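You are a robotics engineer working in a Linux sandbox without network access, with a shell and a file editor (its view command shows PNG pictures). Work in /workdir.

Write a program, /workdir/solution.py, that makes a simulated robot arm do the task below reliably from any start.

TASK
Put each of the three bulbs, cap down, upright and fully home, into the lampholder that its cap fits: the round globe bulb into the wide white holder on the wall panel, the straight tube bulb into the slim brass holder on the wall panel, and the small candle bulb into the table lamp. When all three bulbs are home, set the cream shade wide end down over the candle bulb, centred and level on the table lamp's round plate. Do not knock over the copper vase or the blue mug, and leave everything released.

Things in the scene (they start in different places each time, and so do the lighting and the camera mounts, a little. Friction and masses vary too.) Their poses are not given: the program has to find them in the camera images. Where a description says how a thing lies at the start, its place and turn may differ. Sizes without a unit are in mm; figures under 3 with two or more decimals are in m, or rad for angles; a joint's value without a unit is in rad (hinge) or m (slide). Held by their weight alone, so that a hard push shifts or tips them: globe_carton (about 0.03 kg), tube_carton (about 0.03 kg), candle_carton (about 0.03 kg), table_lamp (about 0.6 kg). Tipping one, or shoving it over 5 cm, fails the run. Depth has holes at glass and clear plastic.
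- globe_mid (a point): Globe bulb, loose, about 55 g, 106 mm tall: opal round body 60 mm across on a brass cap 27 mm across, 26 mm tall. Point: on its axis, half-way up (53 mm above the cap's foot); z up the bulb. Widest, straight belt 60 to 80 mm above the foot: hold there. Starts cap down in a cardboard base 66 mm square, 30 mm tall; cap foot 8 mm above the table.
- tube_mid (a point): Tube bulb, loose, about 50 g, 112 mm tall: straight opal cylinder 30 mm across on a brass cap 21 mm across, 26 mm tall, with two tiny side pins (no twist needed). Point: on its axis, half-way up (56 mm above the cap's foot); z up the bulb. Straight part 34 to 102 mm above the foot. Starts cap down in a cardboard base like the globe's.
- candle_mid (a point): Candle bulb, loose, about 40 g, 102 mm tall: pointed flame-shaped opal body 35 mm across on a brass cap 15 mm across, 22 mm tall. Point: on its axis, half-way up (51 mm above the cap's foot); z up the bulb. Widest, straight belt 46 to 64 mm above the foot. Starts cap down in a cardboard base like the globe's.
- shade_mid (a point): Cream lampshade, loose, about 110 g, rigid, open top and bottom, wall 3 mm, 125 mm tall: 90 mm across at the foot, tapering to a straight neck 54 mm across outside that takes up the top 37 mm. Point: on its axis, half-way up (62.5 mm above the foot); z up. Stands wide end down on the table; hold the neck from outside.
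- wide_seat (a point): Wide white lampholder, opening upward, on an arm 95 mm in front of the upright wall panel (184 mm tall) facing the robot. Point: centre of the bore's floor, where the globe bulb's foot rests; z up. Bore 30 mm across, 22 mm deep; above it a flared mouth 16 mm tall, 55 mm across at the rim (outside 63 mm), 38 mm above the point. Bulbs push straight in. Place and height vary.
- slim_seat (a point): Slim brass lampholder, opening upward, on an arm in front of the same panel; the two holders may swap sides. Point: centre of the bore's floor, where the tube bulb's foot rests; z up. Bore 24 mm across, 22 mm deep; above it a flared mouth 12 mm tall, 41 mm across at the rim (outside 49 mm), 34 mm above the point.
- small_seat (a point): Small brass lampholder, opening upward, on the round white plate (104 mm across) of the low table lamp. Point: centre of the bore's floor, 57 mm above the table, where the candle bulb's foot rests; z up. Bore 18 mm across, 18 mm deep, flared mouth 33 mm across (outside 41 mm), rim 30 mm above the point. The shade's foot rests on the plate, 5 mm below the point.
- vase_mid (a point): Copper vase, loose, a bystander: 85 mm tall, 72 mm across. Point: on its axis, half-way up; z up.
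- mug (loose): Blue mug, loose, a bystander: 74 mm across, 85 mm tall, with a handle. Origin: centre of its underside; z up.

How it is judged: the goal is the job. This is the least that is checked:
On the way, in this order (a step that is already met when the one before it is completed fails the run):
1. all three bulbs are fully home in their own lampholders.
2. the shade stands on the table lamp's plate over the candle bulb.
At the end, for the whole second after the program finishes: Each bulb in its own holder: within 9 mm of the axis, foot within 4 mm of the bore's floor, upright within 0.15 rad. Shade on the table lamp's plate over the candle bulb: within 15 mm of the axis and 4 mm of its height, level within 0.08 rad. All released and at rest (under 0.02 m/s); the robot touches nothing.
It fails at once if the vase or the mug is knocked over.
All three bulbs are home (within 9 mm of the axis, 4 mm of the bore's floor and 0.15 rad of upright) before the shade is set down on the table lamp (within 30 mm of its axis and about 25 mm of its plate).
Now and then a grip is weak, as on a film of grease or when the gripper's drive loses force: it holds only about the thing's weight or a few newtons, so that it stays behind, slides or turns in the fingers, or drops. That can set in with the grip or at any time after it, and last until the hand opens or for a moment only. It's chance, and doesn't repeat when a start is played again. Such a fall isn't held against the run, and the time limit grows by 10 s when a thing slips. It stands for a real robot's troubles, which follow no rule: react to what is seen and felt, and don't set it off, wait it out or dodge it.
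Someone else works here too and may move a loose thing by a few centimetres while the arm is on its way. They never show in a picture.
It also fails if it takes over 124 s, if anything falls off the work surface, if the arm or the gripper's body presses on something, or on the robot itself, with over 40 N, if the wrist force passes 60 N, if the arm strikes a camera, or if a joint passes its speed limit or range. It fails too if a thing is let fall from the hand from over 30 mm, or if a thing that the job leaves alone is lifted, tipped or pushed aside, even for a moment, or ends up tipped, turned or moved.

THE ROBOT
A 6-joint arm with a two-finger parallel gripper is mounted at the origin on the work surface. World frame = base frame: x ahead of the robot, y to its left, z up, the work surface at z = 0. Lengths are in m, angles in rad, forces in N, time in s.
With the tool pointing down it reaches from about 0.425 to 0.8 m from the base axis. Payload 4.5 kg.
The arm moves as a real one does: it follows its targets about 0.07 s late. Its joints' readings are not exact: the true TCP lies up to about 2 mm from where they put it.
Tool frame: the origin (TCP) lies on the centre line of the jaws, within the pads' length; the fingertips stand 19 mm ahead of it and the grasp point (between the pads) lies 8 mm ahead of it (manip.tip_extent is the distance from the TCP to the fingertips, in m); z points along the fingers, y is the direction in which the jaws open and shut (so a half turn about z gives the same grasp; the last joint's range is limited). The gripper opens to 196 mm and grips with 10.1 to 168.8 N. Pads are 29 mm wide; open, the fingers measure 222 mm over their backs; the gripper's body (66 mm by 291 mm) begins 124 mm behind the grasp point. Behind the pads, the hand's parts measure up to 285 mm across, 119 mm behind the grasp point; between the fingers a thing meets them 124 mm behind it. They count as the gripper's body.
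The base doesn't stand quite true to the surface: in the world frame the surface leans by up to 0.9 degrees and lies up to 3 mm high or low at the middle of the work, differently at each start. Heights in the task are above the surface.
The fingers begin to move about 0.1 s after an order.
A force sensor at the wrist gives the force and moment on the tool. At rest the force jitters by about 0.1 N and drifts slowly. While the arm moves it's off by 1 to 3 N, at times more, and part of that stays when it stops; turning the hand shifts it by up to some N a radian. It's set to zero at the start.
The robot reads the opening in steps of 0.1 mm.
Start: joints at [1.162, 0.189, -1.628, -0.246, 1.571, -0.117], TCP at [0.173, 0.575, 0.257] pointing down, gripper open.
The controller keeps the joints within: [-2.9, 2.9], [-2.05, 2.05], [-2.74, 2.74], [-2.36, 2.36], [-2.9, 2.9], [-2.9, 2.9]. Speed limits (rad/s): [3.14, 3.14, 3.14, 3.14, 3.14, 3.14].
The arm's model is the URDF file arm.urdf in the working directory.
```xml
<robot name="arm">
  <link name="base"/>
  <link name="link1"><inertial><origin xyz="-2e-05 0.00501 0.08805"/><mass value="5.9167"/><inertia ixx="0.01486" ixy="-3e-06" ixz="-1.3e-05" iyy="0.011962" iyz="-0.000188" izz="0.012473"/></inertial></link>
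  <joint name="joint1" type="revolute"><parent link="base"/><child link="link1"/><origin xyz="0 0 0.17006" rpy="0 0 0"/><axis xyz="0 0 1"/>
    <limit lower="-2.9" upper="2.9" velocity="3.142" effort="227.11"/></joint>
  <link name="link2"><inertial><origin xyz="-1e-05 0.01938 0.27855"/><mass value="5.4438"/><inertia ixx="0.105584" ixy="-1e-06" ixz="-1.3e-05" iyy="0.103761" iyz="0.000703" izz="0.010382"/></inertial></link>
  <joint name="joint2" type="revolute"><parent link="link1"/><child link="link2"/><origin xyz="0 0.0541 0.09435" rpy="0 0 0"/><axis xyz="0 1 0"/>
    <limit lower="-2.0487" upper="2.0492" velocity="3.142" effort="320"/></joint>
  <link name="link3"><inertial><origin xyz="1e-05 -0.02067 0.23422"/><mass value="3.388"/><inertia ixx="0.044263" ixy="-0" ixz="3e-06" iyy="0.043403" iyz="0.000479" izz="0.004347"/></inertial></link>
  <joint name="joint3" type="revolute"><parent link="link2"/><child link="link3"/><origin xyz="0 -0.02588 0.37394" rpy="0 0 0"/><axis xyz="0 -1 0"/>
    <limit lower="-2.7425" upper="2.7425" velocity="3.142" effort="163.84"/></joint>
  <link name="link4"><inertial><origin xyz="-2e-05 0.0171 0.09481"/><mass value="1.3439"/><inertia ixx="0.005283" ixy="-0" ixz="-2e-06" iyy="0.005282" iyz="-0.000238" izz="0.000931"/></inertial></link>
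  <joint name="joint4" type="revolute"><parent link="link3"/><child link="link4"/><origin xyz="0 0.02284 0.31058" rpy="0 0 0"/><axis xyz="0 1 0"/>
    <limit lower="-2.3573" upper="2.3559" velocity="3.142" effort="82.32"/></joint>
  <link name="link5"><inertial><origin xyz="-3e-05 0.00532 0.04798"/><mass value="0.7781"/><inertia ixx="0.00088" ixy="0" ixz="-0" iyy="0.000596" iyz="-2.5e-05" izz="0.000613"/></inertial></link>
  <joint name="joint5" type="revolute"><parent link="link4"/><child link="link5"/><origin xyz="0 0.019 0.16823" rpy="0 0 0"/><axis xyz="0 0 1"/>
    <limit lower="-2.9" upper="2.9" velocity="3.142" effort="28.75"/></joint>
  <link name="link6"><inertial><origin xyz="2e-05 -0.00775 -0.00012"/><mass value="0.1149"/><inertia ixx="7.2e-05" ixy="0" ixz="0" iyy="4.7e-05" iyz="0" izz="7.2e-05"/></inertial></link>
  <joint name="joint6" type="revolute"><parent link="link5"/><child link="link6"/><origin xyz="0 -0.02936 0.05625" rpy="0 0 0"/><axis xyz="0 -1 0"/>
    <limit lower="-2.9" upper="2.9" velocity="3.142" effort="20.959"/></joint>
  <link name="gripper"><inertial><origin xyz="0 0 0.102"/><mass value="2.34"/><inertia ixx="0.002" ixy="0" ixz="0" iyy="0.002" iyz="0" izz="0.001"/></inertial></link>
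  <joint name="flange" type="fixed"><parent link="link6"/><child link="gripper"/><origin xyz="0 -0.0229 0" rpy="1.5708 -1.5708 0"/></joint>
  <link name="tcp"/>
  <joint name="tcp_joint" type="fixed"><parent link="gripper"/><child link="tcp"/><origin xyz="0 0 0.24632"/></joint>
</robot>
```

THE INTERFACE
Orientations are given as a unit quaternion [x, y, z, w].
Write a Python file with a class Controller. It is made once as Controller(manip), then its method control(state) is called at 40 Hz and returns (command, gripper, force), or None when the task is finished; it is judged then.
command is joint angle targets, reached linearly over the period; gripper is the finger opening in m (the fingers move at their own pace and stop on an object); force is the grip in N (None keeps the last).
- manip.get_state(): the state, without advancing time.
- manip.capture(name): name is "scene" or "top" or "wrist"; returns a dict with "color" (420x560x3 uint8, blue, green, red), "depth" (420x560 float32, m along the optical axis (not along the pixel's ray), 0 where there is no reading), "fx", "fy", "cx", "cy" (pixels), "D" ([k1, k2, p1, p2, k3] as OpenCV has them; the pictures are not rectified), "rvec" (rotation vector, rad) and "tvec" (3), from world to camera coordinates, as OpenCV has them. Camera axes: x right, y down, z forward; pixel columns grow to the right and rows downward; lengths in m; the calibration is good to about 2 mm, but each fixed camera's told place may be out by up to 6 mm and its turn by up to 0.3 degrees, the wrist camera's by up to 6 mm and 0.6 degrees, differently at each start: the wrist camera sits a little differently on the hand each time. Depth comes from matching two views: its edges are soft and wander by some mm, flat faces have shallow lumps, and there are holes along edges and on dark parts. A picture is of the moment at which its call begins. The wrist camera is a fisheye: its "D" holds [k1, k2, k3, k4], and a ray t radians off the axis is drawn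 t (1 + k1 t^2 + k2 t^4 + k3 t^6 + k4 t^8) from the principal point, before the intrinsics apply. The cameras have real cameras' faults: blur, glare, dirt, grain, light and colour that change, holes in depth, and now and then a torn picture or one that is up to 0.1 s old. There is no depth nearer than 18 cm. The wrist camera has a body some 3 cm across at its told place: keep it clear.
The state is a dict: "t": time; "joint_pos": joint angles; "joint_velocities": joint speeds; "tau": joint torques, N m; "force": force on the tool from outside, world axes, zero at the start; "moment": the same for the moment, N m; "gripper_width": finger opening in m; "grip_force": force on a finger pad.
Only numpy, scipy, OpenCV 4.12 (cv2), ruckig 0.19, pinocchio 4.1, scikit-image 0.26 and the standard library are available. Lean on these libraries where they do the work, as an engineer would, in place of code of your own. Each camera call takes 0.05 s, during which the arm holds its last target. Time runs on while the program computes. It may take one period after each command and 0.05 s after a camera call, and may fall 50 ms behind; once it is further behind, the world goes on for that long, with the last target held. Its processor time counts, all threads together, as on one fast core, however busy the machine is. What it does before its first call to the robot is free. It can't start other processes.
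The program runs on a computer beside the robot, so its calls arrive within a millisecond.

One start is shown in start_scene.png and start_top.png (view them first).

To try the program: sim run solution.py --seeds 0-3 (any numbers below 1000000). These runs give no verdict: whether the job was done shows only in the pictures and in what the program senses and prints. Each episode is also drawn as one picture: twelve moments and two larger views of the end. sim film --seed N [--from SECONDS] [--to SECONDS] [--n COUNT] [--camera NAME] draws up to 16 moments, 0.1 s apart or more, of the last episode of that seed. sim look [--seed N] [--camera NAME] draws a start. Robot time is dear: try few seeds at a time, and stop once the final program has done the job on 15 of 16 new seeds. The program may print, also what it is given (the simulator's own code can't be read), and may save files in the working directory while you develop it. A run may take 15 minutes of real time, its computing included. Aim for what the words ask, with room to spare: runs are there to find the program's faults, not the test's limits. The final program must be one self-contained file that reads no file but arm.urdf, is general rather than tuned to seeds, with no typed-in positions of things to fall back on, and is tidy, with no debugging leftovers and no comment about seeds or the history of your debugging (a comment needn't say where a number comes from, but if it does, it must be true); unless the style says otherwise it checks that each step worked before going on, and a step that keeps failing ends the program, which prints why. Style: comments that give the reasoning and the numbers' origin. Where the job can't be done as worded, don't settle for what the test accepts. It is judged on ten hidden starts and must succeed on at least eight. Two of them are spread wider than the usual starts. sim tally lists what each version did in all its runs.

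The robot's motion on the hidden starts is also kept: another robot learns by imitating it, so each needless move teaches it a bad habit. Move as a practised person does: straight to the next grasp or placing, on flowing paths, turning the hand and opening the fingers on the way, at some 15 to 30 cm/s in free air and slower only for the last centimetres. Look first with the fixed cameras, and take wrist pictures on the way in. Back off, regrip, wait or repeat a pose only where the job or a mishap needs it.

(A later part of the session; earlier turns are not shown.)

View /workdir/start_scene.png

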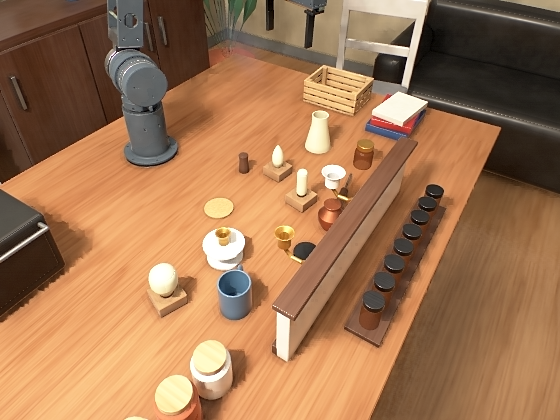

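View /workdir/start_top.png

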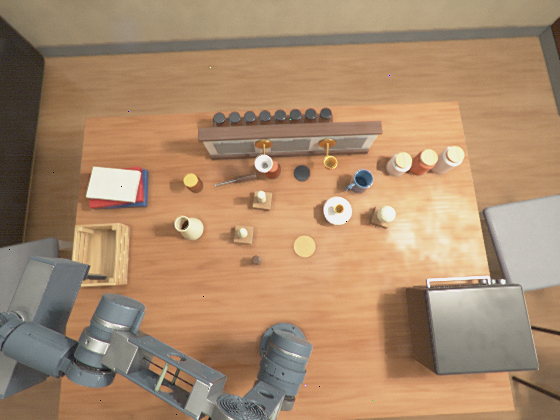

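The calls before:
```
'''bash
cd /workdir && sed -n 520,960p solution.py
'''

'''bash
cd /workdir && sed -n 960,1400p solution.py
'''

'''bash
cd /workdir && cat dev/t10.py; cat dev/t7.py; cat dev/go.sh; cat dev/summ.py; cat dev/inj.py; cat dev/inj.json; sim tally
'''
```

```text
ON_WALL = np.array([0.01, 0.01, 0.01, 1e-3, 1e-3])
LOOSE = np.array([0.01, 0.01, 0.01, 0.2, 0.2])
GRIPPED = np.array([0.005, 0.002, 0.01, 0.1, 1e-3])     # the pads fix y and the tilt towards them

MIN_POINTS = 40
Fit = collections.namedtuple("Fit", "pos axis cov support support_before")


def shifts(across, along=0.0, step=0.008):
    """A grid of trial shifts: `across` each way in x and y, `along` each way in z."""
    a, b = (step * np.arange(-round(span / step), round(span / step) + 1) for span in (across, along))
    return np.array(list(itertools.product(a, a, b)))


def fit_shape(shape, points, eye, pos, axis, trials, spread):
    """Fit a shape to depth points near an expected pose, or return None if it is not there.

    The best of the trial shifts is refined by reweighted least squares. `spread` is how far the
    fit may be expected to stray from it, in x, y, z and the two tilts (about the shape's middle).
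    """
    half = shape.top / 2
    middle = pos + half * axis
    room = half * np.abs(axis) + shape.radius + 0.012
    low, high = middle + trials.min(axis=0) - room, middle + trials.max(axis=0) + room
    for k in (1, 0, 2):
        points = points[(points[:, k] > low[k]) & (points[:, k] < high[k])]
    if len(points) < MIN_POINTS:
        return None
    # A partial view fits many shifts about as well, so the smaller ones are favoured a little.
    trial_distance = shape.distance(thin(points, 150) - (pos + trials)[:, None], axis)
    score = np.exp(-(trial_distance / 0.005) ** 2).sum(axis=1) * (1 - 3 * np.linalg.norm(trials, axis=1))
    middle = middle + trials[score.argmax()]
    close = points[np.abs(shape.distance(points - (middle - half * axis), axis)) < 0.012]
    if len(close) < MIN_POINTS:
        return None
    sample = thin(close, 500).astype(float)
    to_eye = (eye - sample) / np.linalg.norm(eye - sample, axis=1, keepdims=True)
    sideways = turn_up_to(axis)[:, :2]

    def pose(change):
        tilted = axis + sideways @ change[3:]
        tilted /= np.linalg.norm(tilted)
        return middle + change[:3] - half * tilted, tilted

    # Depth noise is about 1 mm, but neighbouring points err together: count five as one reading.
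    worth = min(len(close) / 5, 150) / len(sample) / 0.001 ** 2
    change = np.zeros(5)
    for scale in np.geomspace(0.008, 0.002, 10):
        foot, tilted = pose(change)
        distance, normals = shape.facing(sample - foot, tilted, to_eye)
        arms = sample - foot - half * tilted
        tilting = (normals @ tilted)[:, None] * (arms @ sideways) - (arms @ tilted)[:, None] * (normals @ sideways)
        jacobian = np.c_[-normals, tilting]
        weighted = jacobian.T * worth / (1 + (distance / scale) ** 2) ** 2
        cov = np.linalg.inv(weighted @ jacobian + np.diag(spread ** -2))
        change -= cov @ (weighted @ distance + change / spread ** 2)
    foot, tilted = pose(change)

    # A true fit explains nearly all the points in the cylinder around the shape.
    height = (points - foot) @ tilted
    radius = np.linalg.norm(points - foot - height[:, None] * tilted, axis=1)
    around = points[(radius > shape.hole - 0.003) & (radius < shape.radius + 0.004)
                    & (height > -0.008) & (height < shape.top + 0.012)]
    support = np.sum(np.abs(shape.distance(around - foot, tilted)) < 0.003)
    if support < max(MIN_POINTS, 0.7 * len(around)):
        return None
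    support_before = np.sum(np.abs(shape.distance(around - pos, axis)) < 0.003)
    return Fit(foot, tilted, cov[:3, :3] + 0.0003 ** 2 * np.eye(3), support, support_before)


# ---------------------------------------------------------------- moving

class Arm:
    """Kinematics between joint angles and the hand's pose in the table frame."""

    def __init__(self):
        self.model = pin.buildModelFromUrdf("arm.urdf")
        self.data = self.model.createData()
        self.tcp = self.model.getFrameId("tcp")
        self.tcp_to_hand = pin.SE3(np.diag([1.0, -1.0, -1.0]), GRASP_POINT * UP)
        self.table = pin.SE3.Identity()

    def hand(self, joints):
        pin.framesForwardKinematics(self.model, self.data, joints)
        return self.table.actInv(self.data.oMf[self.tcp] * self.tcp_to_hand)

    def solve(self, pose, joints):
        """The joint angles for a pose, by Newton steps from `joints`, or None if out of reach."""
        goal = self.table * pin.SE3(hand_rotation(pose), pose[:3].copy()) * self.tcp_to_hand.inverse()
        for _ in range(30):
            jacobian = pin.computeFrameJacobian(self.model, self.data, joints, self.tcp)
            pin.framesForwardKinematics(self.model, self.data, joints)
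            error = pin.log6(self.data.oMf[self.tcp].actInv(goal)).vector
            if np.abs(error).max() < 1e-5:
                return joints if np.all(np.abs(joints) < self.model.upperPositionLimit - 0.05) else None
            change = np.linalg.solve(jacobian.T @ jacobian + 1e-6 * np.eye(6), jacobian.T @ error)
            joints = joints + change / max(1, np.abs(change).max() / 0.4)
        return None

    def clear(self, joints, chart):
        """Whether the wrist's links, some 6 cm thick, stay off the chart and the arm's own base."""
        pin.forwardKinematics(self.model, self.data, joints)
        near, far = (self.table.actInv(self.data.oMi[k].translation) for k in (4, 6))
        links = np.linspace(near, far, 5)
        return chart.depth_into(links) < -0.06 and np.hypot(links[:, 0], links[:, 1]).min() > 0.16


def hand_outline(opening, camera):
    """Points on the fingers, the gripper's body and the wrist camera, in the hand frame."""
    def box(*axes):
        return np.array(list(itertools.product(*axes)))

    sides = [s * (opening / 2 + d) for s in (-1, 1) for d in (0, FINGER_THICK)]
    fingers = box((-PAD_HALF, 0, PAD_HALF), sides, np.linspace(-FINGERTIP, BODY_BEHIND, 9))
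    across, along = np.linspace(-1, 1, 4) * BODY_HALF[0], np.linspace(-1, 1, 16) * BODY_HALF[1]
    underside = box(across, along, [BODY_BEHIND])
    faces = box(across[[0, -1]], along, BODY_BEHIND + np.array([0.04, 0.08]))
    return np.vstack([fingers, underside, faces, camera + box(*[(-0.02, 0.02)] * 3)])


def placed(points, poses):
    """Hand-frame points at each of several poses."""
    return np.array([points @ hand_rotation(pose).T + pose[:3] for pose in poses])


CRUISE = 0.27               # m/s in free air
TURN_RATE = 1.2             # rad/s
BERTH = 0.03                # sideways room in transit: the map is good to about 1 cm
HEADROOM = 0.028            # room below in transit; rounding the corners uses up to 12 mm of it
SMOOTHING = 0.5             # s over which corners and changes of speed are rounded


def route(start, goal, outline, chart, rise, legs):
    """Hand poses, one per period: straight up, in an arch over the obstacles, straight down.

    `rise` is the least way up. `legs` is the way down, as (height above the goal, speed to get
    there); the first entry is where the arch ends.
    """
    length = np.linalg.norm(goal[:2] - start[:2])
    share = np.linspace(0, 1, max(int(length / 0.015), 12))
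    poses = start + share[:, None] * (goal - start)
    reach = np.hypot(poses[:, 0], poses[:, 1])
    poses[:, :2] *= np.maximum(1, min(MIN_REACH, reach[0], reach[-1]) / reach)[:, None]

    need = poses[:, 2] + chart.depth_into(placed(outline, poses)) + HEADROOM
    need[0] = max(need[0], start[2] + rise)
    need[-1] = max(need[-1], goal[2] + legs[0][0])
    arch = need[0] + share * (need[-1] - need[0]) + 4 * share * (1 - share) * min(0.03, 0.1 * length)
    need = np.maximum(need, arch)
    corners = ConvexHull(np.c_[np.r_[share, 0, 1], np.r_[need, -1, -1]]).vertices
    corners = np.sort(corners[corners < len(share)])
    poses[:, 2] = np.interp(share, share[corners], need[corners])

    points = np.vstack([start, start + min(rise, 0.03) * LIFT, poses, [goal + h * LIFT for h, _ in legs]])
    speeds = np.r_[0.15, np.full(len(poses), CRUISE), [speed for _, speed in legs]]
    return timed(points, speeds)


def direct(start, goal, legs):
    """Hand poses for a short, free way: across at the present height, then down by `legs`."""
    over = np.r_[goal[:2], start[2], goal[3:]]
    legs = [(height, speed) for height, speed in legs[:-1] if goal[2] + height < start[2]] + legs[-1:]
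    points = np.vstack([start, over, [goal + height * LIFT for height, _ in legs]])
    return timed(points, np.r_[0.1, [speed for _, speed in legs]])


def timed(points, speeds):
    """Walk a polyline at the given speeds, then average over time so that it flows."""
    steps = np.diff(points, axis=0)
    durations = np.maximum(np.linalg.norm(steps[:, :3], axis=1) / speeds,
                           np.linalg.norm(steps[:, 3:], axis=1) / TURN_RATE)
    times = np.r_[0, np.cumsum(durations + 1e-9)]
    clock = np.arange(-SMOOTHING / 2, times[-1] + SMOOTHING / 2 + DT, DT)
    walk = np.column_stack([np.interp(clock, times, column) for column in points.T])
    window = 1 - np.linspace(-1, 1, round(SMOOTHING / DT) + 1) ** 2
    return ndimage.convolve1d(walk, window / window.sum(), axis=0, mode="nearest")


class Move:
    """A path being followed. It can be slowed, halted at a point, and bent to a shifted goal."""

    BRAKING = 0.15          # change of pace per period: from full pace to rest in 0.17 s

    def __init__(self, path, goal, top_pace):
        self.path, self.planned_goal, self.goal = path, goal, goal
        self.end = len(path) - 1
        self.clock, self.pace, self.top_pace = 0.0, top_pace, top_pace
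        self.pace_limit, self.halt_at = 1.0, np.inf
        self.bender = ruckig.Ruckig(5, DT)
        self.bend, self.bent = ruckig.InputParameter(5), ruckig.OutputParameter(5)
        self.bend.max_velocity = [0.12] * 3 + [0.8] * 2
        self.bend.max_acceleration = [0.7] * 3 + [4.0] * 2
        self.bend.max_jerk = [8.0] * 3 + [40.0] * 2

    def aim(self, goal):
        self.goal = goal
        self.bend.target_position = list(goal - self.planned_goal)

    def bend_left(self):
        return np.linalg.norm(np.subtract(self.bend.target_position, self.bend.current_position) * (1, 1, 1, 0.1, 0.1))

    def passes(self, height):
        """The moment at which the path comes down to a height above its goal."""
        above = np.nonzero(self.path[:, 2] > self.planned_goal[2] + height)[0]
        return above[-1] if len(above) else 0

    def done(self):
        return self.clock >= self.end and self.bend_left() < 1e-4

    def advance(self):
        room = max(self.halt_at - self.clock, 0)
        wanted = min(self.top_pace, self.pace_limit, np.sqrt(2 * self.BRAKING * room), room)
        self.pace = np.clip(wanted, self.pace - 1.5 * self.BRAKING, self.pace + 0.1)
        self.clock = min(self.clock + self.pace, self.end)
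        self.bender.update(self.bend, self.bent)
        self.bent.pass_to_input(self.bend)
        i = min(int(self.clock), self.end - 1)
        return self.path[i] + (self.clock - i) * (self.path[i + 1] - self.path[i]) + self.bend.current_position


# ---------------------------------------------------------------- the job

GRIP = 22.0                 # N: 20 times the heaviest thing's weight, yet a jammed bulb still yields
BUMP = 14.0                 # N: well over the 1 to 3 N by which the sensor is off in motion
TOUCH = 3.0                 # N: reached about 0.6 mm after contact
JOINT_SPEED = 1.7           # rad/s: a good half of the limit
APPROACH_GAPS = 0.017, 0.008    # between each finger and a thing about to be gripped; less if cramped
RELEASE_GAP = 0.012
TRIES = 6

# The ways down, as (height above the goal, speed). Seating aims 5 mm too low and ends by touch.
DOWN_TO_GRASP = [(0.0, 0.13)]
DOWN_TO_TABLE = [(0.012, 0.10), (0.0, 0.025)]
DOWN_TO_OLD_PLACE = [(0.004, 0.08), (-0.001, 0.03)]
DOWN_TO_SEAT = [(0.034, 0.11), (0.005, 0.06), (-0.005, 0.016)]


class Controller:
    def __init__(self, manip):
        self.manip = manip
        self.arm = Arm()
        # Each is gripped in the middle of its straight part; the tube a little higher, so that
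        # the fingers stay above more of its neighbours.
        self.globe = Thing("globe bulb", Shape(GLOBE), BULB_FOOT, grip_height=0.070, grip_width=0.060)
        self.tube = Thing("tube bulb", Shape(TUBE), BULB_FOOT, grip_height=0.076, grip_width=0.030)
        self.candle = Thing("candle bulb", Shape(CANDLE), BULB_FOOT, grip_height=0.055, grip_width=0.035)
        self.shade = Thing("shade", Shape(SHADE, wall=0.003), 0.0, grip_height=0.105, grip_width=0.054)
        self.wide = Thing("wide holder", Shape(WIDE, wall=0.003))
        self.slim = Thing("slim holder", Shape(SLIM, wall=0.003))
        self.lamp = Thing("table lamp", Shape(LAMP, wall=0.003), LAMP_SEAT)
        self.lamp_with_candle = Shape(LAMP, CANDLE, wall=0.003)
        self.things = [self.globe, self.tube, self.candle, self.shade, self.wide, self.slim, self.lamp]
        self.lookalikes = {self.tube: self.candle, self.candle: self.tube, self.wide: self.slim, self.slim: self.wide}

        self.rays = {}
        self.floors = []            # the surface's z in the wrist pictures so far
        self.move = None
        self.grip = GRIP
        self.force_zero, self.force_mean = np.zeros(3), np.zeros(3)
        self.fingers_free = 0.0     # the height above which the fingers have left what they let go
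        self.held = None            # (foot, axis) of the carried thing, in the hand frame
        self.job = self.run()

    def control(self, state):
        self.state = state
        self.force_mean += 0.1 * (np.array(state["force"]) - self.force_mean)
        try:
            return next(self.job, None)
        except Mishap as reason:
            print(f"Stopped: {reason}")
            return None

    def run(self):
        self.joints = self.home = np.array(self.state["joint_pos"])
        self.opening = self.state["gripper_width"]
        yield from self.survey()
        postponed = []
        for bulb, holder in self.bulb_order():
            try:
                yield from self.deliver(bulb, holder, 0.0)
            except NoRoom:
                if self.held:
                    raise
                print(f"The {bulb.name} is hemmed in; the other bulbs go first.")
                postponed.append((bulb, holder))
        for bulb, holder in postponed:
            yield from self.deliver(bulb, holder, 0.0)
        self.things.remove(self.candle)         # from here on it is part of the lamp
        self.lamp.shape = self.lamp_with_candle
        yield from self.deliver(self.shade, self.lamp, -PLATE_BELOW_SEAT)
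        yield from self.withdraw(0.07)
        print("Done: three bulbs home and the shade on the lamp.")

    def bulb_order(self):
        """The order of the bulbs that makes the shortest way."""
        def way(order):
            stops = [self.pose] + [thing.pos for pair in order for thing in pair] + [self.shade.pos]
            return sum(np.linalg.norm(b[:2] - a[:2]) for a, b in zip(stops, stops[1:]))

        pairs = (self.globe, self.wide), (self.tube, self.slim), (self.candle, self.lamp)
        return min(itertools.permutations(pairs), key=way)

    def deliver(self, thing, seat, offset):
        """Bring a thing to rest `offset` above a seat, going on from wherever a mishap leaves it."""
        trouble = None
        for _ in range(TRIES):
            try:
                yield from self.stop()
                if isinstance(trouble, WeakGrip):
                    yield from self.put_back(thing)
                if self.held is None and thing.astray:
                    yield from self.find(thing)
                    if at_home(thing, seat, offset):
                        return
                if seat.astray:
                    yield from self.inspect(seat)
                if self.held is None:
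                    yield from self.pick(thing, seat, offset)
                yield from self.place(thing, seat, offset)
                return
            except NoRoom:
                raise
            except Mishap as mishap:
                print(f"{self.state['t']:.1f} s, {thing.name}: {mishap}")
                trouble = mishap
        yield from self.stop()
        raise Mishap(f"the {thing.name} was not in place after {TRIES} tries ({trouble})")

    # ------------------------------------------------------------ looking

    def capture(self, camera):
        picture = self.manip.capture(camera)
        if camera not in self.rays:
            self.rays[camera] = pixel_rays(picture, fisheye=camera == "wrist")
        return picture

    def fixed_views(self):
        return [FixedView(self.capture(camera), self.rays[camera]) for camera in ("top", "scene")]

    def survey(self):
        """Find the things and the table's lean, chart the obstacles, and calibrate the wrist camera."""
        for attempt in range(TRIES):
            try:
                views = self.fixed_views()
                identify(self.things, views)
                picture = self.capture("wrist")
                self.told_mount = self.arm.hand(self.joints).actInv(camera_to_world(picture))
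                seen = transformed(self.told_mount, self.rays["wrist"] * picture["depth"][..., None])
                self.mount = mount_error(seen[picture["depth"] > 0], self.opening) * self.told_mount
                break
            except Mishap:
                if attempt == TRIES - 1:
                    raise
                yield from self.wait(0.1)

        normal = np.mean([view.normal for view in views], axis=0)
        self.arm.table = pin.SE3(turn_up_to(normal), np.zeros(3))
        hand = self.arm.hand(self.joints)
        self.pose = np.r_[hand.translation, pin.rpy.matrixToRpy(hand.rotation)[[2, 1]]]
        self.wrist_view(picture, self.state)

        # The job's own things are charted from their shapes, as they move. Under 12 mm is
        # depth noise; over 0.23 m is the robot itself.
        points = np.vstack([view.solid for view in views])
        points = points[(points[:, 2] > 0.012) & (points[:, 2] < 0.23)]
        for thing in self.things:
            own = np.linalg.norm(points[:, :2] - thing.pos[:2], axis=1) < thing.shape.radius + 0.022
            lowest = {None: thing.pos[2] - 0.02, BULB_FOOT: CARTON_TOP + 0.006}.get(thing.start_height, 0)
            points = points[~(own & (points[:, 2] > lowest))]
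        self.clutter = HeightMap(points)
        # Stray points from soft edges stand alone or in thin streaks; real things fill their cells.
        self.clutter.heights = np.minimum(self.clutter.heights, ndimage.rank_filter(self.clutter.heights, -4, size=3))

    def look(self):
        state = self.manip.get_state()
        return self.wrist_view(self.capture("wrist"), state)

    def wrist_view(self, picture, state):
        hand = self.arm.table.actInv(camera_to_world(picture)) * self.told_mount.inverse()
        joints = np.array(state["joint_pos"])
        ahead = self.arm.hand(joints + DT * np.array(state["joint_velocities"]))
        velocity = (ahead.translation - self.arm.hand(joints).translation) / DT
        view = WristView(picture["depth"], self.rays["wrist"], self.mount, hand, velocity, state["gripper_width"])
        if view.floor is not None:
            self.floors.append(view.floor)
        return view

    def floor(self):
        """The surface's z under the hand. The median outvotes an old picture taken on the way down."""
        return np.median(self.floors[-3:]) if self.floors else 0.0

    def track(self, thing, view):
        """Refine a thing's pose from a wrist picture. True if it can now be relied on."""
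        fixed = thing.start_height is None
        fit = view.fit_near(thing, thing.pos)
        if fit is None:
            return fixed and thing.confirmed
        # A sliver, at the picture's edge or behind the carried thing, fits many places. It can
        # only show that an earlier reading still holds.
        coverage = view.coverage(fit, thing.shape)
        seen_before = np.trace(thing.cov) < 0.004 ** 2
        if coverage < 0.22:
            return (fixed and thing.confirmed) or (seen_before and fit.support_before > 0.85 * fit.support)

        # Kalman update, unless the reading is over 4 sigma away: then the thing has been moved.
        drift = view.velocity * (1, 1, 0)
        cov = fit.cov + np.outer(drift, drift) * 0.005 ** 2 + (0.0003 / coverage) ** 2 * np.eye(3)
        prior = thing.cov + 0.0005 ** 2 * np.eye(3)     # the joints' errors change as the arm moves
        miss = fit.pos - thing.pos
        weight = np.linalg.inv(prior + cov)
        agrees = miss @ weight @ miss < 16
        if agrees and not thing.disturbed:
            thing.pos, thing.cov = thing.pos + prior @ weight @ miss, prior - prior @ weight @ prior
        else:
            thing.pos, thing.axis, thing.cov = fit.pos, fit.axis, cov
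        thing.height_known |= coverage > 0.7
        # Now and then a picture is up to 0.1 s old. That matters only if the hand moves sideways,
        # and then it shows as a clash with the reading before.
        thing.confirmed = (agrees and seen_before) or np.linalg.norm(drift) < 0.02
        return thing.confirmed

    def check_grip(self, thing, view):
        """See whether the carried thing has slid or turned. True unless that is still in doubt."""
        foot, axis = self.held
        fit = view.fit_in_hand(thing.shape, foot, axis, shifts(0.0, 0.04)[:, 2:] * axis, GRIPPED)
        if fit is None:
            return True
        # Small shifts are mostly the camera's own error. Taking them in part, across the jaws
        # and along the fingers, cancels the same error in the reading of the seat.
        shift = fit.pos + thing.grip_height * fit.axis - foot - thing.grip_height * axis
        if np.linalg.norm(shift) < 0.004:
            shift *= (0, 1, 1) / (1 + np.diag(fit.cov) / 0.0005 ** 2)
        self.held = foot + shift, axis
        # The tilt is read only to about 0.03 rad, worse on the round globe, so the tilt from the
        # grasp stands until two pictures agree on another.
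        before, self.axis_seen = self.axis_seen, fit.axis
        if np.linalg.norm(fit.axis - axis) < 0.07:
            return True
        if np.linalg.norm(fit.axis - before) < 0.05:
            self.held = fit.pos, fit.axis
            return True
```

```text
            return True
        return False

    # ------------------------------------------------------------ finding what has gone astray

    def find(self, thing):
        """Find a thing that has slipped or is not where it was, and see that it has come to rest.

        It is whatever fits its shape among the points that the chart does not explain: first
        from here, then from above where it was lost, then wherever the fixed cameras see something new.
        """
        yield from self.release(thing)
        if (yield from self.spot(thing)):
            return
        yield from self.hover(thing.pos)
        if self.swap_if_mistaken(thing, self.look()) or (yield from self.spot(thing)):
            return
        points = np.vstack([view.solid for view in self.fixed_views()])
        reach = np.hypot(points[:, 0], points[:, 1])
        points = points[(points[:, 2] < 0.14) & (reach > 0.25) & (reach < 0.85)]
        for cluster in clusters(self.chart(thing).grown(0.02, lift=0.015).above(points), least=25)[:3]:
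            yield from self.hover(cluster.mean(axis=0))
            if (yield from self.spot(thing)):
                return
        raise Mishap("it is nowhere to be seen")

    def spot(self, thing):
        """Look for a stray thing from here, until it is seen at rest. True if it is."""
        chart = self.chart(thing).grown(0.005)
        backdrop = chart.grown(0.005, lift=0.01)
        before = None
        for _ in range(10):
            view = self.look()
            found = clusters(backdrop.above(view.points), 2 * MIN_POINTS)
            found.sort(key=lambda cluster: np.linalg.norm(cluster[:, :2].mean(axis=0) - thing.pos[:2]))
            fit = next((fit for cluster in found[:4] if (fit := view.fit_anyhow(thing.shape, cluster, chart))), None)
            if fit is None:
                return False
            thing.pos, thing.axis, thing.cov = fit.pos, fit.axis, fit.cov
            # A lean of under 0.1 rad is within the fit's noise, and what stands is not rolling.
            thing.disturbed = fit.axis[2] < np.cos(0.1)
            if not thing.disturbed:
                thing.pos, thing.axis = thing.grip_point() - thing.grip_height * UP, UP
            if not thing.disturbed or (before is not None and np.linalg.norm(thing.grip_point() - before) < 0.003):
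                thing.astray, thing.confirmed = False, True
                self.rechart(view)
                return True
            before = thing.grip_point()
            yield from self.wait(0.2)
        return False

    def rechart(self, view):
        """Bring the chart up to date where a wrist picture shows it: a falling bulb shifts cartons."""
        points = view.points
        for thing in self.things:
            points = points[thing.shape.distance(points - thing.pos, thing.axis) > 0.006]
        seen = HeightMap(points + UP).heights - 1
        # A cell that looks lower is trusted only for low clutter: the camera may see under an overhang.
        update = (seen > -0.5) & ((seen > self.clutter.heights) | (self.clutter.heights < 0.05))
        self.clutter.heights[update] = np.where(seen > 0.004, seen, 0)[update]

    def inspect(self, seat):
        """Get a clear look at a seat that could not be made out on the way in."""
        yield from self.hover(seat.pos)
        for _ in range(3):
            view = self.look()
            if self.track(seat, view) or self.swap_if_mistaken(seat, view):
                seat.astray = False
                return
        identify([seat], self.fixed_views())
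        raise Mishap(f"the {seat.name} is not where it was seen")

    def swap_if_mistaken(self, thing, view):
        """If the fixed cameras took a thing and its lookalike for each other, put that right."""
        other = self.lookalikes.get(thing)
        if other is None or other.confirmed or thing.confirmed or view.fit_near(other, thing.pos) is None:
            return False
        thing.pos, other.pos = other.pos, thing.pos
        thing.cov = other.cov = UNSURE
        thing.astray = False
        return True

    def hover(self, spot):
        """Go to where the wrist camera sees a spot well: above it and a little short of it."""
        yaw = np.arctan2(spot[1], spot[0])
        reach = np.clip(np.hypot(spot[0], spot[1]) - 0.07, MIN_REACH, 0.72)
        goal = np.array([reach * np.cos(yaw), reach * np.sin(yaw), max(0.2, self.pose[2] - 0.05), yaw, 0.0])
        outline = self.outline(self.state["gripper_width"])
        chart = self.chart().grown(BERTH, self.floor())
        goal[2] += max(0, chart.depth_into(placed(outline, [goal]))[0] + HEADROOM)
        move = self.plan([goal], chart, outline, 0.0, [(0.0, CRUISE)])
        while not move.done():
            yield from self.step()
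        self.fingers_free = 0.0
        yield from self.wait(0.1)       # the arm's lag, and a picture's age at most

    # ------------------------------------------------------------ planning

    def chart(self, *ignored):
        """The heights of everything on the table, but for some things and what is carried or lost."""
        chart = HeightMap(np.vstack([thing.surface(3) for thing in self.things if thing not in ignored
                                     and not (self.held and thing is self.carried)]))
        chart.heights = np.maximum(chart.heights, self.clutter.heights)
        return chart

    def outline(self, opening):
        """The hand, with what it carries."""
        points = hand_outline(opening, self.mount.translation)
        if self.held is None:
            return points
        foot, axis = self.held
        return np.vstack([points, foot + thin(self.carried.shape.surface, 300) @ turn_up_to(axis).T])

    def ranked(self, poses, opening, chart, awkwardness=0.0):
        """The hand poses that have room and are in reach, the best first: roomy, with little turning."""
        poses = np.array(poses)
        points = placed(hand_outline(opening, self.mount.translation), poses)
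        charts = [chart.grown(margin, self.floor()) for margin in (0.005, 0.01, 0.02, 0.03)]
        room = sum(grown.depth_into(points) < -0.002 for grown in charts)
        # At yaw 0 the gripper's long body lies along the panel and the camera looks ahead.
        cost = np.abs(poses[:, 3]) + 0.5 * np.abs(poses[:, 3] - self.pose[3]) - 0.35 * room + awkwardness
        for i in np.argsort(cost):
            azimuth = np.arctan2(poses[i, 1], poses[i, 0])
            seed = np.r_[azimuth, self.home[1:5], azimuth - poses[i, 3]]
            if room[i] and (joints := self.arm.solve(poses[i], seed)) is not None and self.arm.clear(joints, charts[-1]):
                yield poses[i]

    def plan(self, goals, chart, outline, rise, legs):
        """Start a move to the first of the goals that the arm can follow the route to."""
        for goal in itertools.islice(goals, 6):
            path = route(self.pose, goal, outline, chart, rise, legs)
            way = [self.joints]
            for pose in path[::4]:
                way.append(self.arm.solve(pose, way[-1]))
                if way[-1] is None or not self.arm.clear(way[-1], chart):
                    break
            else:
                fastest = np.abs(np.diff(way, axis=0)).max() / (4 * DT)
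                return self.start(path, goal, min(1.0, JOINT_SPEED / max(fastest, 1e-6)))
        raise NoRoom("there is no room for the hand, or no way there")

    def grasp_pose(self, thing, yaw, pitch):
        """The hand pose for a thing's grip point, raised if a fingertip would meet the table."""
        point = thing.grip_point()
        lowest = FINGERTIP * np.cos(pitch) + PAD_HALF * abs(np.sin(pitch))
        return np.r_[point[:2], max(point[2], lowest + 0.004) + self.floor(), yaw, pitch]

    def grasp_poses(self, thing, seat, offset, opening):
        if thing.upright():
            poses = [self.grasp_pose(thing, yaw, 0.0) for yaw in np.radians(np.arange(-100, 101, 10))]
            return self.ranked(poses, opening, self.chart(thing))
        # A fallen thing is taken with the hand leaning over its top and the camera on the side of
        # its foot. The rest of the turn to upright is the hand's lean at the seat, so the two
        # share it. Closing, the fingers swivel the thing by the odd 0.25 rad.
        tilt = np.arccos(thing.axis[2])
        azimuth = np.arctan2(thing.pos[1], thing.pos[0])
        heading = azimuth + (np.arctan2(-thing.axis[1], -thing.axis[0]) - azimuth + np.pi) % (2 * np.pi) - np.pi
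        poses, awkwardness = [], []
        for lean in np.radians([0, 15, 30, 45, 60, 75]):
            held = -thing.grip_height * leaning(lean), leaning(lean)
            if -0.3 < tilt - lean < 1.2 and next(self.seat_poses(thing, seat, offset, held), None) is not None:
                for swivel in (0.0, -0.25, 0.25):
                    poses.append(self.grasp_pose(thing, heading + swivel, lean - tilt))
                    awkwardness.append(4 * abs(swivel) + max(lean, tilt - lean))
        return self.ranked(poses, opening, self.chart(thing), np.array(awkwardness)) if poses else []

    def seat_pose(self, seat, offset, yaw, held):
        """The hand pose that stands a carried thing upright on a seat."""
        foot, axis = held
        pose = np.r_[seat.pos + (offset + self.floor()) * UP, yaw, np.arctan2(-axis[0], axis[2])]
        pose[:3] -= hand_rotation(pose) @ foot
        return pose

    def seat_poses(self, thing, seat, offset, held):
        poses = [self.seat_pose(seat, offset, yaw, held) for yaw in np.radians(np.arange(-150, 151, 10))]
        return self.ranked(poses, thing.grip_width + 2 * RELEASE_GAP, self.chart(thing, seat))

    # ------------------------------------------------------------ following a move

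    def command(self, pose):
        joints = self.arm.solve(pose, self.joints)
        if joints is None:
            self.move = None
            raise Mishap("the path leaves the arm's reach")
        self.pose, self.joints = pose, joints
        return joints, self.opening, self.grip

    def wait(self, seconds):
        for _ in range(round(seconds / DT)):
            yield self.joints, self.opening, self.grip

    def push(self):
        """The force on the hand, less the sensor's drift."""
        return np.array(self.state["force"]) - self.force_zero

    def hand_position(self):
        return self.arm.hand(np.array(self.state["joint_pos"])).translation

    def start(self, path, goal, top_pace=1.0):
        self.move = Move(path, goal, top_pace)
        self.bump_limit = BUMP + np.linalg.norm(self.push())
        return self.move

    def step(self, look=False):
        """One period of the current move, and a wrist picture after it if asked for."""
        push = self.push()
        if np.linalg.norm(push) > self.bump_limit:
            yield from self.recoil(push)
            raise Mishap("the hand met something")
        pose = self.move.advance()
        if not look:
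            yield self.command(pose)
            return None
        # A picture holds the target for two periods. Running one ahead before it and catching
        # up one after it keeps the arm flowing.
        yield self.command(self.move.advance())
        self.move.advance()
        return self.look()

    def recoil(self, push):
        """Take the force off at once: the arm lags its targets and would go on pressing."""
        self.move = None
        away = self.hand_position()
        for _ in range(8):
            away = away + 0.001 * (push / np.linalg.norm(push) + UP)
            yield self.command(np.r_[away, self.pose[3:]])

    def stop(self):
        if self.move is not None:
            self.move.pace_limit = 0.0
            while self.move.pace > 0 or self.move.bend_left() > 1e-4:
                yield self.command(self.move.advance())
            self.move = None

    def withdraw(self, height):
        goal = self.pose + height * LIFT
        move = self.start(direct(self.pose, goal, [(0.0, 0.18)]), goal)
        while not move.done():
            yield from self.step()

    def approach(self, target, gate_height, goal_now, ready, first_look=np.inf):
        """Follow the move down to a gate just above the target, correcting it from wrist pictures.

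        The hand flows through the gate if the target has been seen well, the correction is nearly
        made and `ready`, called each period with the picture if any, agrees. Otherwise it waits
        there and looks again.
        """
        move = self.move
        gate = move.passes(gate_height)
        move.halt_at = gate
        # The first look is from some 15 cm away, the last from straight above with time to stop.
        looks = [gate - seconds / DT for seconds in (1.0, 0.62, 0.3)]
        if first_look < looks[0] - 0.2 / DT:
            looks.insert(0, first_look)
        width = self.state["gripper_width"]
        spare, sure = 6, False
        while True:
            due = bool(looks) and move.clock >= looks[0]
            again = not looks and not sure and move.pace < 0.5 * move.top_pace
            shifted = self.held is not None and abs(self.state["gripper_width"] - width) > 0.002
            view = yield from self.step(look=due or again or shifted)
            looks = [moment for moment in looks if not due or moment > move.clock]
            agreed = ready(view)
            if view is not None:
                width = self.state["gripper_width"]
                sure = self.track(target, view) and not looks and (agreed or self.held is None)
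                move.aim(goal_now())
                spare -= again
                if not sure and spare == 0:
                    target.astray = True
                    raise Mishap(f"the wrist camera does not show the {target.name}")
            passed = sure and agreed and move.bend_left() < 0.004
            move.halt_at = np.inf if passed else gate
            if passed and move.clock >= gate:
                return

    # ------------------------------------------------------------ picking

    def pick(self, thing, seat, offset):
        gate = thing.surface(20)[:, 2].max() - thing.grip_point()[2] + FINGERTIP + 0.008
        if not thing.upright() and not seat.confirmed:
            yield from self.inspect(seat)       # a leaning hand will not see it as well
        goal = self.grasp_pose(thing, self.pose[3], 0.0)
        apart = np.linalg.norm(goal[:2] - self.pose[:2])
        thing.astray = True                     # until it is in the hand
        if thing.upright() and thing.confirmed and apart < (0.03 if self.pose[2] > goal[2] + gate else RELEASE_GAP):
            self.start(direct(self.pose, goal, DOWN_TO_GRASP), goal)    # a regrip: the hand is there already
        else:
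            yield from self.reach_for(thing, seat, offset, gate)
        yield from self.close_on(thing)
        thing.astray = False

    def reach_for(self, thing, seat, offset, gate):
        for gap in APPROACH_GAPS:
            opening = thing.grip_width + 2 * gap
            if goals := list(itertools.islice(self.grasp_poses(thing, seat, offset, opening), 4)):
                break
        outline = np.vstack([self.outline(opening), self.outline(self.opening)])
        legs = [(gate + 0.055, CRUISE)] + (DOWN_TO_GRASP if thing.upright() else DOWN_TO_TABLE)
        move = self.plan(goals, self.chart().grown(BERTH, self.floor()), outline, 0.0, legs)
        others = self.chart(thing).grown(0.005, self.floor())

        def goal_now():
            goal = self.grasp_pose(thing, *move.goal[3:])
            if np.linalg.norm(goal - move.planned_goal) > 0.012:
                if others.depth_into(placed(self.outline(opening), [goal]))[0] > 0:
                    thing.astray = thing.confirmed = False
                    raise Mishap("it has been moved, and needs another grasp")
            return goal

        def fingers_open(view):
            if self.pose[2] > self.fingers_free or move.pace == 0:
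                self.opening, self.fingers_free = opening, 0.0
            return abs(self.state["gripper_width"] - opening) < 0.006

        yield from self.approach(thing, gate, goal_now, fingers_open)

    def close_on(self, thing):
        """Finish the way down, grip, and check that the fingers hold the expected width."""
        move = self.move
        # The fingers start 0.1 s late and close in at 0.11 m/s each: they are told on the way.
        closing = 0.1 + (self.opening - thing.grip_width) / 2 / 0.11
        while not move.done():
            if thing.upright() and move.clock > move.end - closing / DT:
                self.opening = 0.0
            yield from self.step()
            if not thing.upright() and self.push()[2] > 2 * TOUCH:      # a fingertip is on the table
                yield self.command(np.r_[self.pose[:2], self.hand_position()[2] + 0.002, self.pose[3:]])
                break
        self.move, self.opening, self.grip = None, 0.0, GRIP
        for _ in range(round(0.8 / DT)):
            yield from self.wait(DT)
            if self.state["grip_force"] > 0.7 * GRIP:
                break
        width = self.state["gripper_width"]
        if abs(width - thing.grip_width) > 0.003:
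            raise Mishap(f"the fingers closed to {width * 1000:.0f} mm")

        # The pads have centred and straightened it between them.
        rotation = hand_rotation(self.pose)
        axis = rotation.T @ thing.axis * (1, 0, 1)
        axis /= np.linalg.norm(axis)
        point = rotation.T @ (thing.grip_point() + self.floor() * UP - self.pose[:3]) * (1, 0, 1)
        self.held, self.carried, self.axis_seen = (point - thing.grip_height * axis, axis), thing, axis
        self.taken = self.pose, self.held[0]

    # ------------------------------------------------------------ placing

    def place(self, thing, seat, offset):
        gate = seat.shape.top - offset + 0.008
        # 65 mm straight up, rounded, takes the cap out of the carton (22 mm) before the turn begins.
        move = self.plan(self.seat_poses(thing, seat, offset, self.held), self.chart().grown(BERTH, self.floor()),
                         self.outline(thing.grip_width), 0.065, [(gate + 0.045, CRUISE)] + DOWN_TO_SEAT)
        taken_foot = self.taken[1]
        feeble = 0

        def goal_now():
            return self.seat_pose(seat, offset, move.goal[3], self.held)

        def watch_grip(view):
            nonlocal feeble
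            self.check_not_lost(thing)
            settled = view is None or self.check_grip(thing, view)
            feeble = feeble + 1 if self.state["grip_force"] < 0.4 * GRIP else 0
            if (feeble > 1 or np.linalg.norm(self.held[0] - taken_foot) > 0.007
                    or self.state["gripper_width"] < thing.grip_width - 0.003):
                # Still over its old place, it can be set down and gripped afresh. Further on,
                # the best hope is to hold tighter and get it to its seat.
                if not self.left_old_place() and move.clock < move.passes(gate) - 0.5 / DT:
                    raise WeakGrip("the grip is weak")
                self.grip = 1.6 * GRIP
            return settled

        lifted = np.argmax(move.path[:, 2] > move.path[0, 2] + 0.018)
        yield from self.approach(seat, gate, goal_now, watch_grip, lifted)
        yield from self.lower(thing, goal_now)
        thing.pos, thing.axis = seat.pos + offset * UP, UP
        yield from self.release(thing)
        self.confirm(thing, seat, offset)

    def left_old_place(self):
        return np.linalg.norm(self.pose[:2] - self.taken[0][:2]) > 0.01

    def check_not_lost(self, thing):
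        """The thing is gone only once the fingers have shut: they may yet hold it by its tip."""
        if self.state["grip_force"] > 0.4 * GRIP and self.left_old_place():
            thing.pos = np.r_[self.hand_position()[:2], thing.pos[2]]       # where to look, should it fall
        if self.state["gripper_width"] < 0.006:
            self.held, thing.astray = None, True
            raise Mishap("it has slipped out of the fingers")

    def lower(self, thing, goal_now):
        """Lower the carried thing until it is felt to stand, yielding sideways to a flared mouth."""
        move = self.move
        # The sensor's zero has shifted with the thing's weight and the hand's turn.
        self.force_zero, self.bump_limit = self.force_mean.copy(), 35.0
        blocked, unloaded = 0, 0.0
        while not move.done():
            # Held up early, it may have slid down in the fingers and be standing already.
            view = yield from self.step(look=blocked % 20 == 19)
            self.check_not_lost(thing)
            if view is not None:
                self.check_grip(thing, view)
                move.aim(np.r_[move.goal[:2], goal_now()[2], move.goal[3:]])
            push = self.push()
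            # The touch is judged against the force just before it, when the hand has slowed down.
            if self.hand_position()[2] > move.goal[2] + 0.004:
                unloaded += 0.2 * (np.clip(push[2], -1.5, 1.5) - unloaded)
            elif push[2] - unloaded > TOUCH:
                break
            move.pace_limit = np.clip(2.2 - np.linalg.norm(push - unloaded * UP) / TOUCH, 0, 1)
            # 1.5 mm/s per N, beyond the sensor's 2 N, is slow enough to be stable with the arm's lag.
            side = np.linalg.norm(push[:2])
            if side > 2.0:
                move.aim(move.goal + np.r_[push[:2] / side * min(side - 2.0, 5.0) * 0.0015 * DT, 0, 0, 0])
            blocked += move.pace < 0.3 or view is not None
            if blocked > 2.5 / DT:
                raise Mishap("it does not go in")
        self.move = None
        yield self.command(np.r_[self.pose[:2], self.hand_position()[2], self.pose[3:]])

    def put_back(self, thing):
        """Stand a weakly gripped thing back where it was taken from, and let go."""
        taken_at, taken_foot = self.taken

        def goal_now():
            return taken_at + np.r_[hand_rotation(taken_at) @ (taken_foot - self.held[0]), 0, 0]

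        yield from self.wait(0.075)     # the arm's lag
        if self.state["gripper_width"] > 0.006:
            self.check_grip(thing, self.look())
            if self.pose[2] > goal_now()[2] + 0.004:
                self.start(direct(self.pose, goal_now(), DOWN_TO_OLD_PLACE), goal_now())
                yield from self.lower(thing, goal_now)
        yield from self.release(thing)
        thing.astray = not self.track(thing, self.look())

    def release(self, thing):
        """Open the fingers just clear of the thing."""
        self.opening = max(thing.grip_width + 2 * RELEASE_GAP, self.opening)
        for _ in range(round(1.0 / DT)):
```

```text
import sys,os,glob,pickle,warnings;os.chdir('/workdir')
from show import load
src=open('solution.py').read()
src=src.replace("        # The panel, the crate and such","        DBG.append((centre,top,np.sum((apart > 0.045) & (apart < 0.06))/max(1,np.sum(apart < 0.045))))\n        # The panel")
src=src.replace("    chosen = dict(zip(","    OUT[:]=[spots,misfits]\n    chosen = dict(zip(")
DBG=[];OUT=[];exec(src)
np.set_printoptions(precision=2,suppress=True,linewidth=220)
c=Controller(None);rng=np.random.default_rng(0)
D=[(f[-8:],[x[1] for x in pickle.load(open(f,'rb'))['caps'][:2]]) for f in sorted(glob.glob('data/old/*'))]
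for f in sorted(glob.glob('data/run_[0-9]*'),key=lambda f:int(f[9:-4])): D.append((f[9:-4],[e[2] for e in load(f[9:-4]) if e[0]=='cap'][:2]))
def holes(p):
    p=dict(p);n=cv2.GaussianBlur(rng.normal(size=(420,560)),(0,0),2);p['depth']=np.where(n>np.percentile(n,72),0,p['depth']).astype(np.float32);return p
for n,pics in D:
    R=[pixel_rays(p,False) for p in pics];V=[FixedView(p,r) for p,r in zip(pics,R)];DBG.clear();identify(c.things,V);s,m=OUT
    t=linear_sum_assignment(m)[1];best=m[range(7),t].sum();mar=[]
    for i in range(7):
        k=m.copy();k[i,t[i]]=9;a,b=linear_sum_assignment(k);mar.append(k[a,b].sum()-best)
    P=np.array([th.pos for th in c.things]);ring=[min(DBG,key=lambda d:np.linalg.norm(d[0]-s[j][:2]))[2] for j in t]
    dtop=np.array([(s[j][2]-th.pos[2]-th.shape.top)*1000 for j,th in zip(t,c.things)]);out=[];fit=m[range(7),t]
    for name,W in (('top',V[:1]),('scene',V[1:]),('holes',[FixedView(holes(p),r) for p,r in zip(pics,R)])):
        try: identify(c.things,W);e=np.linalg.norm(np.array([th.pos for th in c.things])-P,axis=1);out.append(f'{name}:{e.max()*1000:.0f}'+('' if e.max()<.03 else c.things[e.argmax()].name[:4]))
        except Mishap as x: out.append(name+':'+str(x)[-10:])
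    print(n,'fit%.2f'%fit.max(),'margin',np.array(mar),'ring',np.array(ring)[[0,3,4,5,6]],'dtop',dtop[:5].round(),*out)
import sys,os,time;sys.path.insert(0,'/workdir');os.chdir('/workdir')
from show import load
from solution import *
np.set_printoptions(precision=2,suppress=True,linewidth=200)
class Mn:
    def get_state(s): return s.st
    def capture(s,n): return s.c[n]
def boot(seed):
    L=load(seed);caps=[e for e in L if e[0]=='cap']
    m=Mn();m.c={x[1]:x[2] for x in caps[:3]};m.st=caps[0][3];c=Controller(m);c.control(m.st)
    def view(t):
        e=min((e for e in caps if e[1]=='wrist'),key=lambda e:abs(e[3]['t']+.05-t));return c.wrist_view(e[2],e[3])
    return c,view,L
if __name__=='__main__':
    c,view,L=boot('d10');th=c.tube
    st=WristView.seen_through
    for t in (6.0,7.2,24.0,29.4):
        v=view(t);back=c.chart(th).grown(.005,lift=.01)
        for cl in clusters(back.above(v.points),80):
            log=[];WristView.seen_through=lambda s,p:(log.append(st(s,p)),log[-1])[1]
            t0=time.process_time();f=v.fit_anyhow(th.shape,cl);print(t,cl.mean(0)*1000,len(cl),f and (f.pos*1000,f.axis,f.support),np.array(log),'%.2f'%(time.process_time()-t0))
            if f: th.pos,th.axis=f.pos,f.axis
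    c.pose=np.array([.5,.1,.2,0,0]);th.disturbed=True
    for gap in (.017,.006): print(gap,[(np.degrees(p[3:])) for p in c.grasp_poses(th,c.slim,0,.03+2*gap)])
    for thing,seat,off in ((c.tube,c.slim,0),(c.globe,c.wide,0),(c.candle,c.lamp,0),(c.shade,c.lamp,-.005)):
        for lean in (15,30,45,60,75,90):
            l=np.radians(lean);print(thing.name,lean,sorted(int(round(np.degrees(p[3]))) for p in c.seat_poses(thing,seat,off,(-thing.grip_height*leaning(l),leaning(l)))))
    empty=HeightMap()
    for r in (.35,.42,.5,.58,.66,.74):
        row=[]
        for h in range(-180,180,20):
            ok=[a for a in (0,15,30,45,60) if next(c.ranked([np.array([r,0,.022,np.radians(h),-np.radians(a)])],.06,empty),None) is not None];row.append(max(ok,default=-1))
        print(r,row)
#!/bin/bash
cd /workdir; sim run dev/${2:-rec}.py --seeds $1 > data/last.txt 2>&1
awk '/^seed [0-9]+:/{s=$2; sub(":","",s)} /LOG/{system("mv " $2 " data/run_" s ".pkl"); next} !/printed:|drawn, picture/{print}' data/last.txt; grep -m1 'drawn, picture' data/last.txt
import sys
from show import *
np.set_printoptions(precision=1,suppress=True,linewidth=200)
for s in sys.argv[1:]:
    L=load(s);S=[e for e in L if e[0]=='st'];looks=sum(e[0]=='cap' for e in L)
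    slow=[e[1]['t'] for e in S if e[4] and e[4][1]<.6]
    ep=[t for a,t in zip([-9]+slow,slow) if t-a>.3]
    weak=[e[1]['t'] for e in S if e[2] and e[2][1]==0 and 0<e[1]['grip_force']<8];weak=[t for a,t in zip([-9]+weak,weak) if t-a>.3]
    print('seed',s,'T %.1f'%S[-1][1]['t'],'caps',looks,'slowed at',np.array(ep),'weak',np.array(weak),'first move %.2f'%S[1][1]['t'])
    last={};out=[]
    for e in L:
        if e[0]=='st':st=e
        if e[0]=='fit' and e[4] is not None and e[3]:
            n=e[3][0].split()[0]
            if e[2]=='confirm':
                seat={'globe':'wide','tube':'slim','candle':'table','shade':'table'}[n];h={'globe':.07,'tube':.076,'candle':.055,'shade':.105}[n]
                W=[x for x in S if e[1]-1.3<x[1]['t']<e[1]+.01];Fm=np.array([x[1]['force']-x[6] for x in W[:-2]]);g=[x for x,y in zip(W,W[1:]) if x[4] and not y[4]];g=g[-1] if g else [x for x in S if x[4]][0]
                out.append(f"{n}: miss{(e[4][0]+h*(e[4][1]-[0,0,1])-last.get(seat,0))*1000+[0,0,5*(n=='shade')]} Fxy{np.linalg.norm(Fm[:,:2],axis=1).max():.1f} Fz{Fm[:,2].max():.1f} touch{(g[3][2]-g[4][0][2])*1000:.1f} yaw{np.degrees(g[3][3]):.0f}")
            elif e[4][3]>(400 if n=='table' else 250):last[n]=e[4][0]
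    print('   '+'\n   '.join(out))
# development only: makes the hand lose a thing part-way through a carry
exec(open('/workdir/dev/rec.py').read())
import json
CFG=json.load(open('/workdir/dev/inj.json'))
Base=Controller
class Controller(Base):
    until=None
    def control(s,st):
        r=super().control(st); c=s.c
        if r is None: return r
        if s.until is None and c.held and c.carried.name.startswith(CFG['thing']) and np.linalg.norm(c.pose[:2]-c.taken[0][:2])>CFG['dist']:
            s.until=st['t']+CFG.get('dur',.3); s.w=st['gripper_width']+.012; print('INJECT',st['t'],c.pose.round(3))
        if s.until and st['t']<s.until: return r[0],s.w,r[2]
        return r
{"thing":"candle","dist":0.1}
version 1, dev/probe0.py: 2 runs, on seeds 0-1; peak wrist force 0 N, highest fall 0 mm, largest shift of a thing to be left alone 0 mm
version 2, dev/probe1.py: 4 runs, on seeds 2-5; peak wrist force 8 N, highest fall 0 mm, largest shift of a thing to be left alone 0 mm
version 3, dev/rec.py: 1 runs, on seeds 2; peak wrist force 16 N, highest fall 0 mm, largest shift of a thing to be left alone 0 mm
version 4, dev/rec.py: 4 runs, on seeds 2-5; peak wrist force 8 N, highest fall 0 mm, largest shift of a thing to be left alone 0 mm
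version 5, dev/rec.py: 8 runs, on seeds 4-10; peak wrist force 8 N, highest fall 0 mm, largest shift of a thing to be left alone 1 mm
version 6, dev/inj.py: 4 runs, on seeds 5-7,10; peak wrist force 12 N, highest fall 124 mm, largest shift of a thing to be left alone 24 mm
version 7, dev/rec.py: 4 runs, on seeds 11-14; peak wrist force 10 N, highest fall 0 mm, largest shift of a thing to be left alone 0 mm
The program as it stands hasn't run.
```

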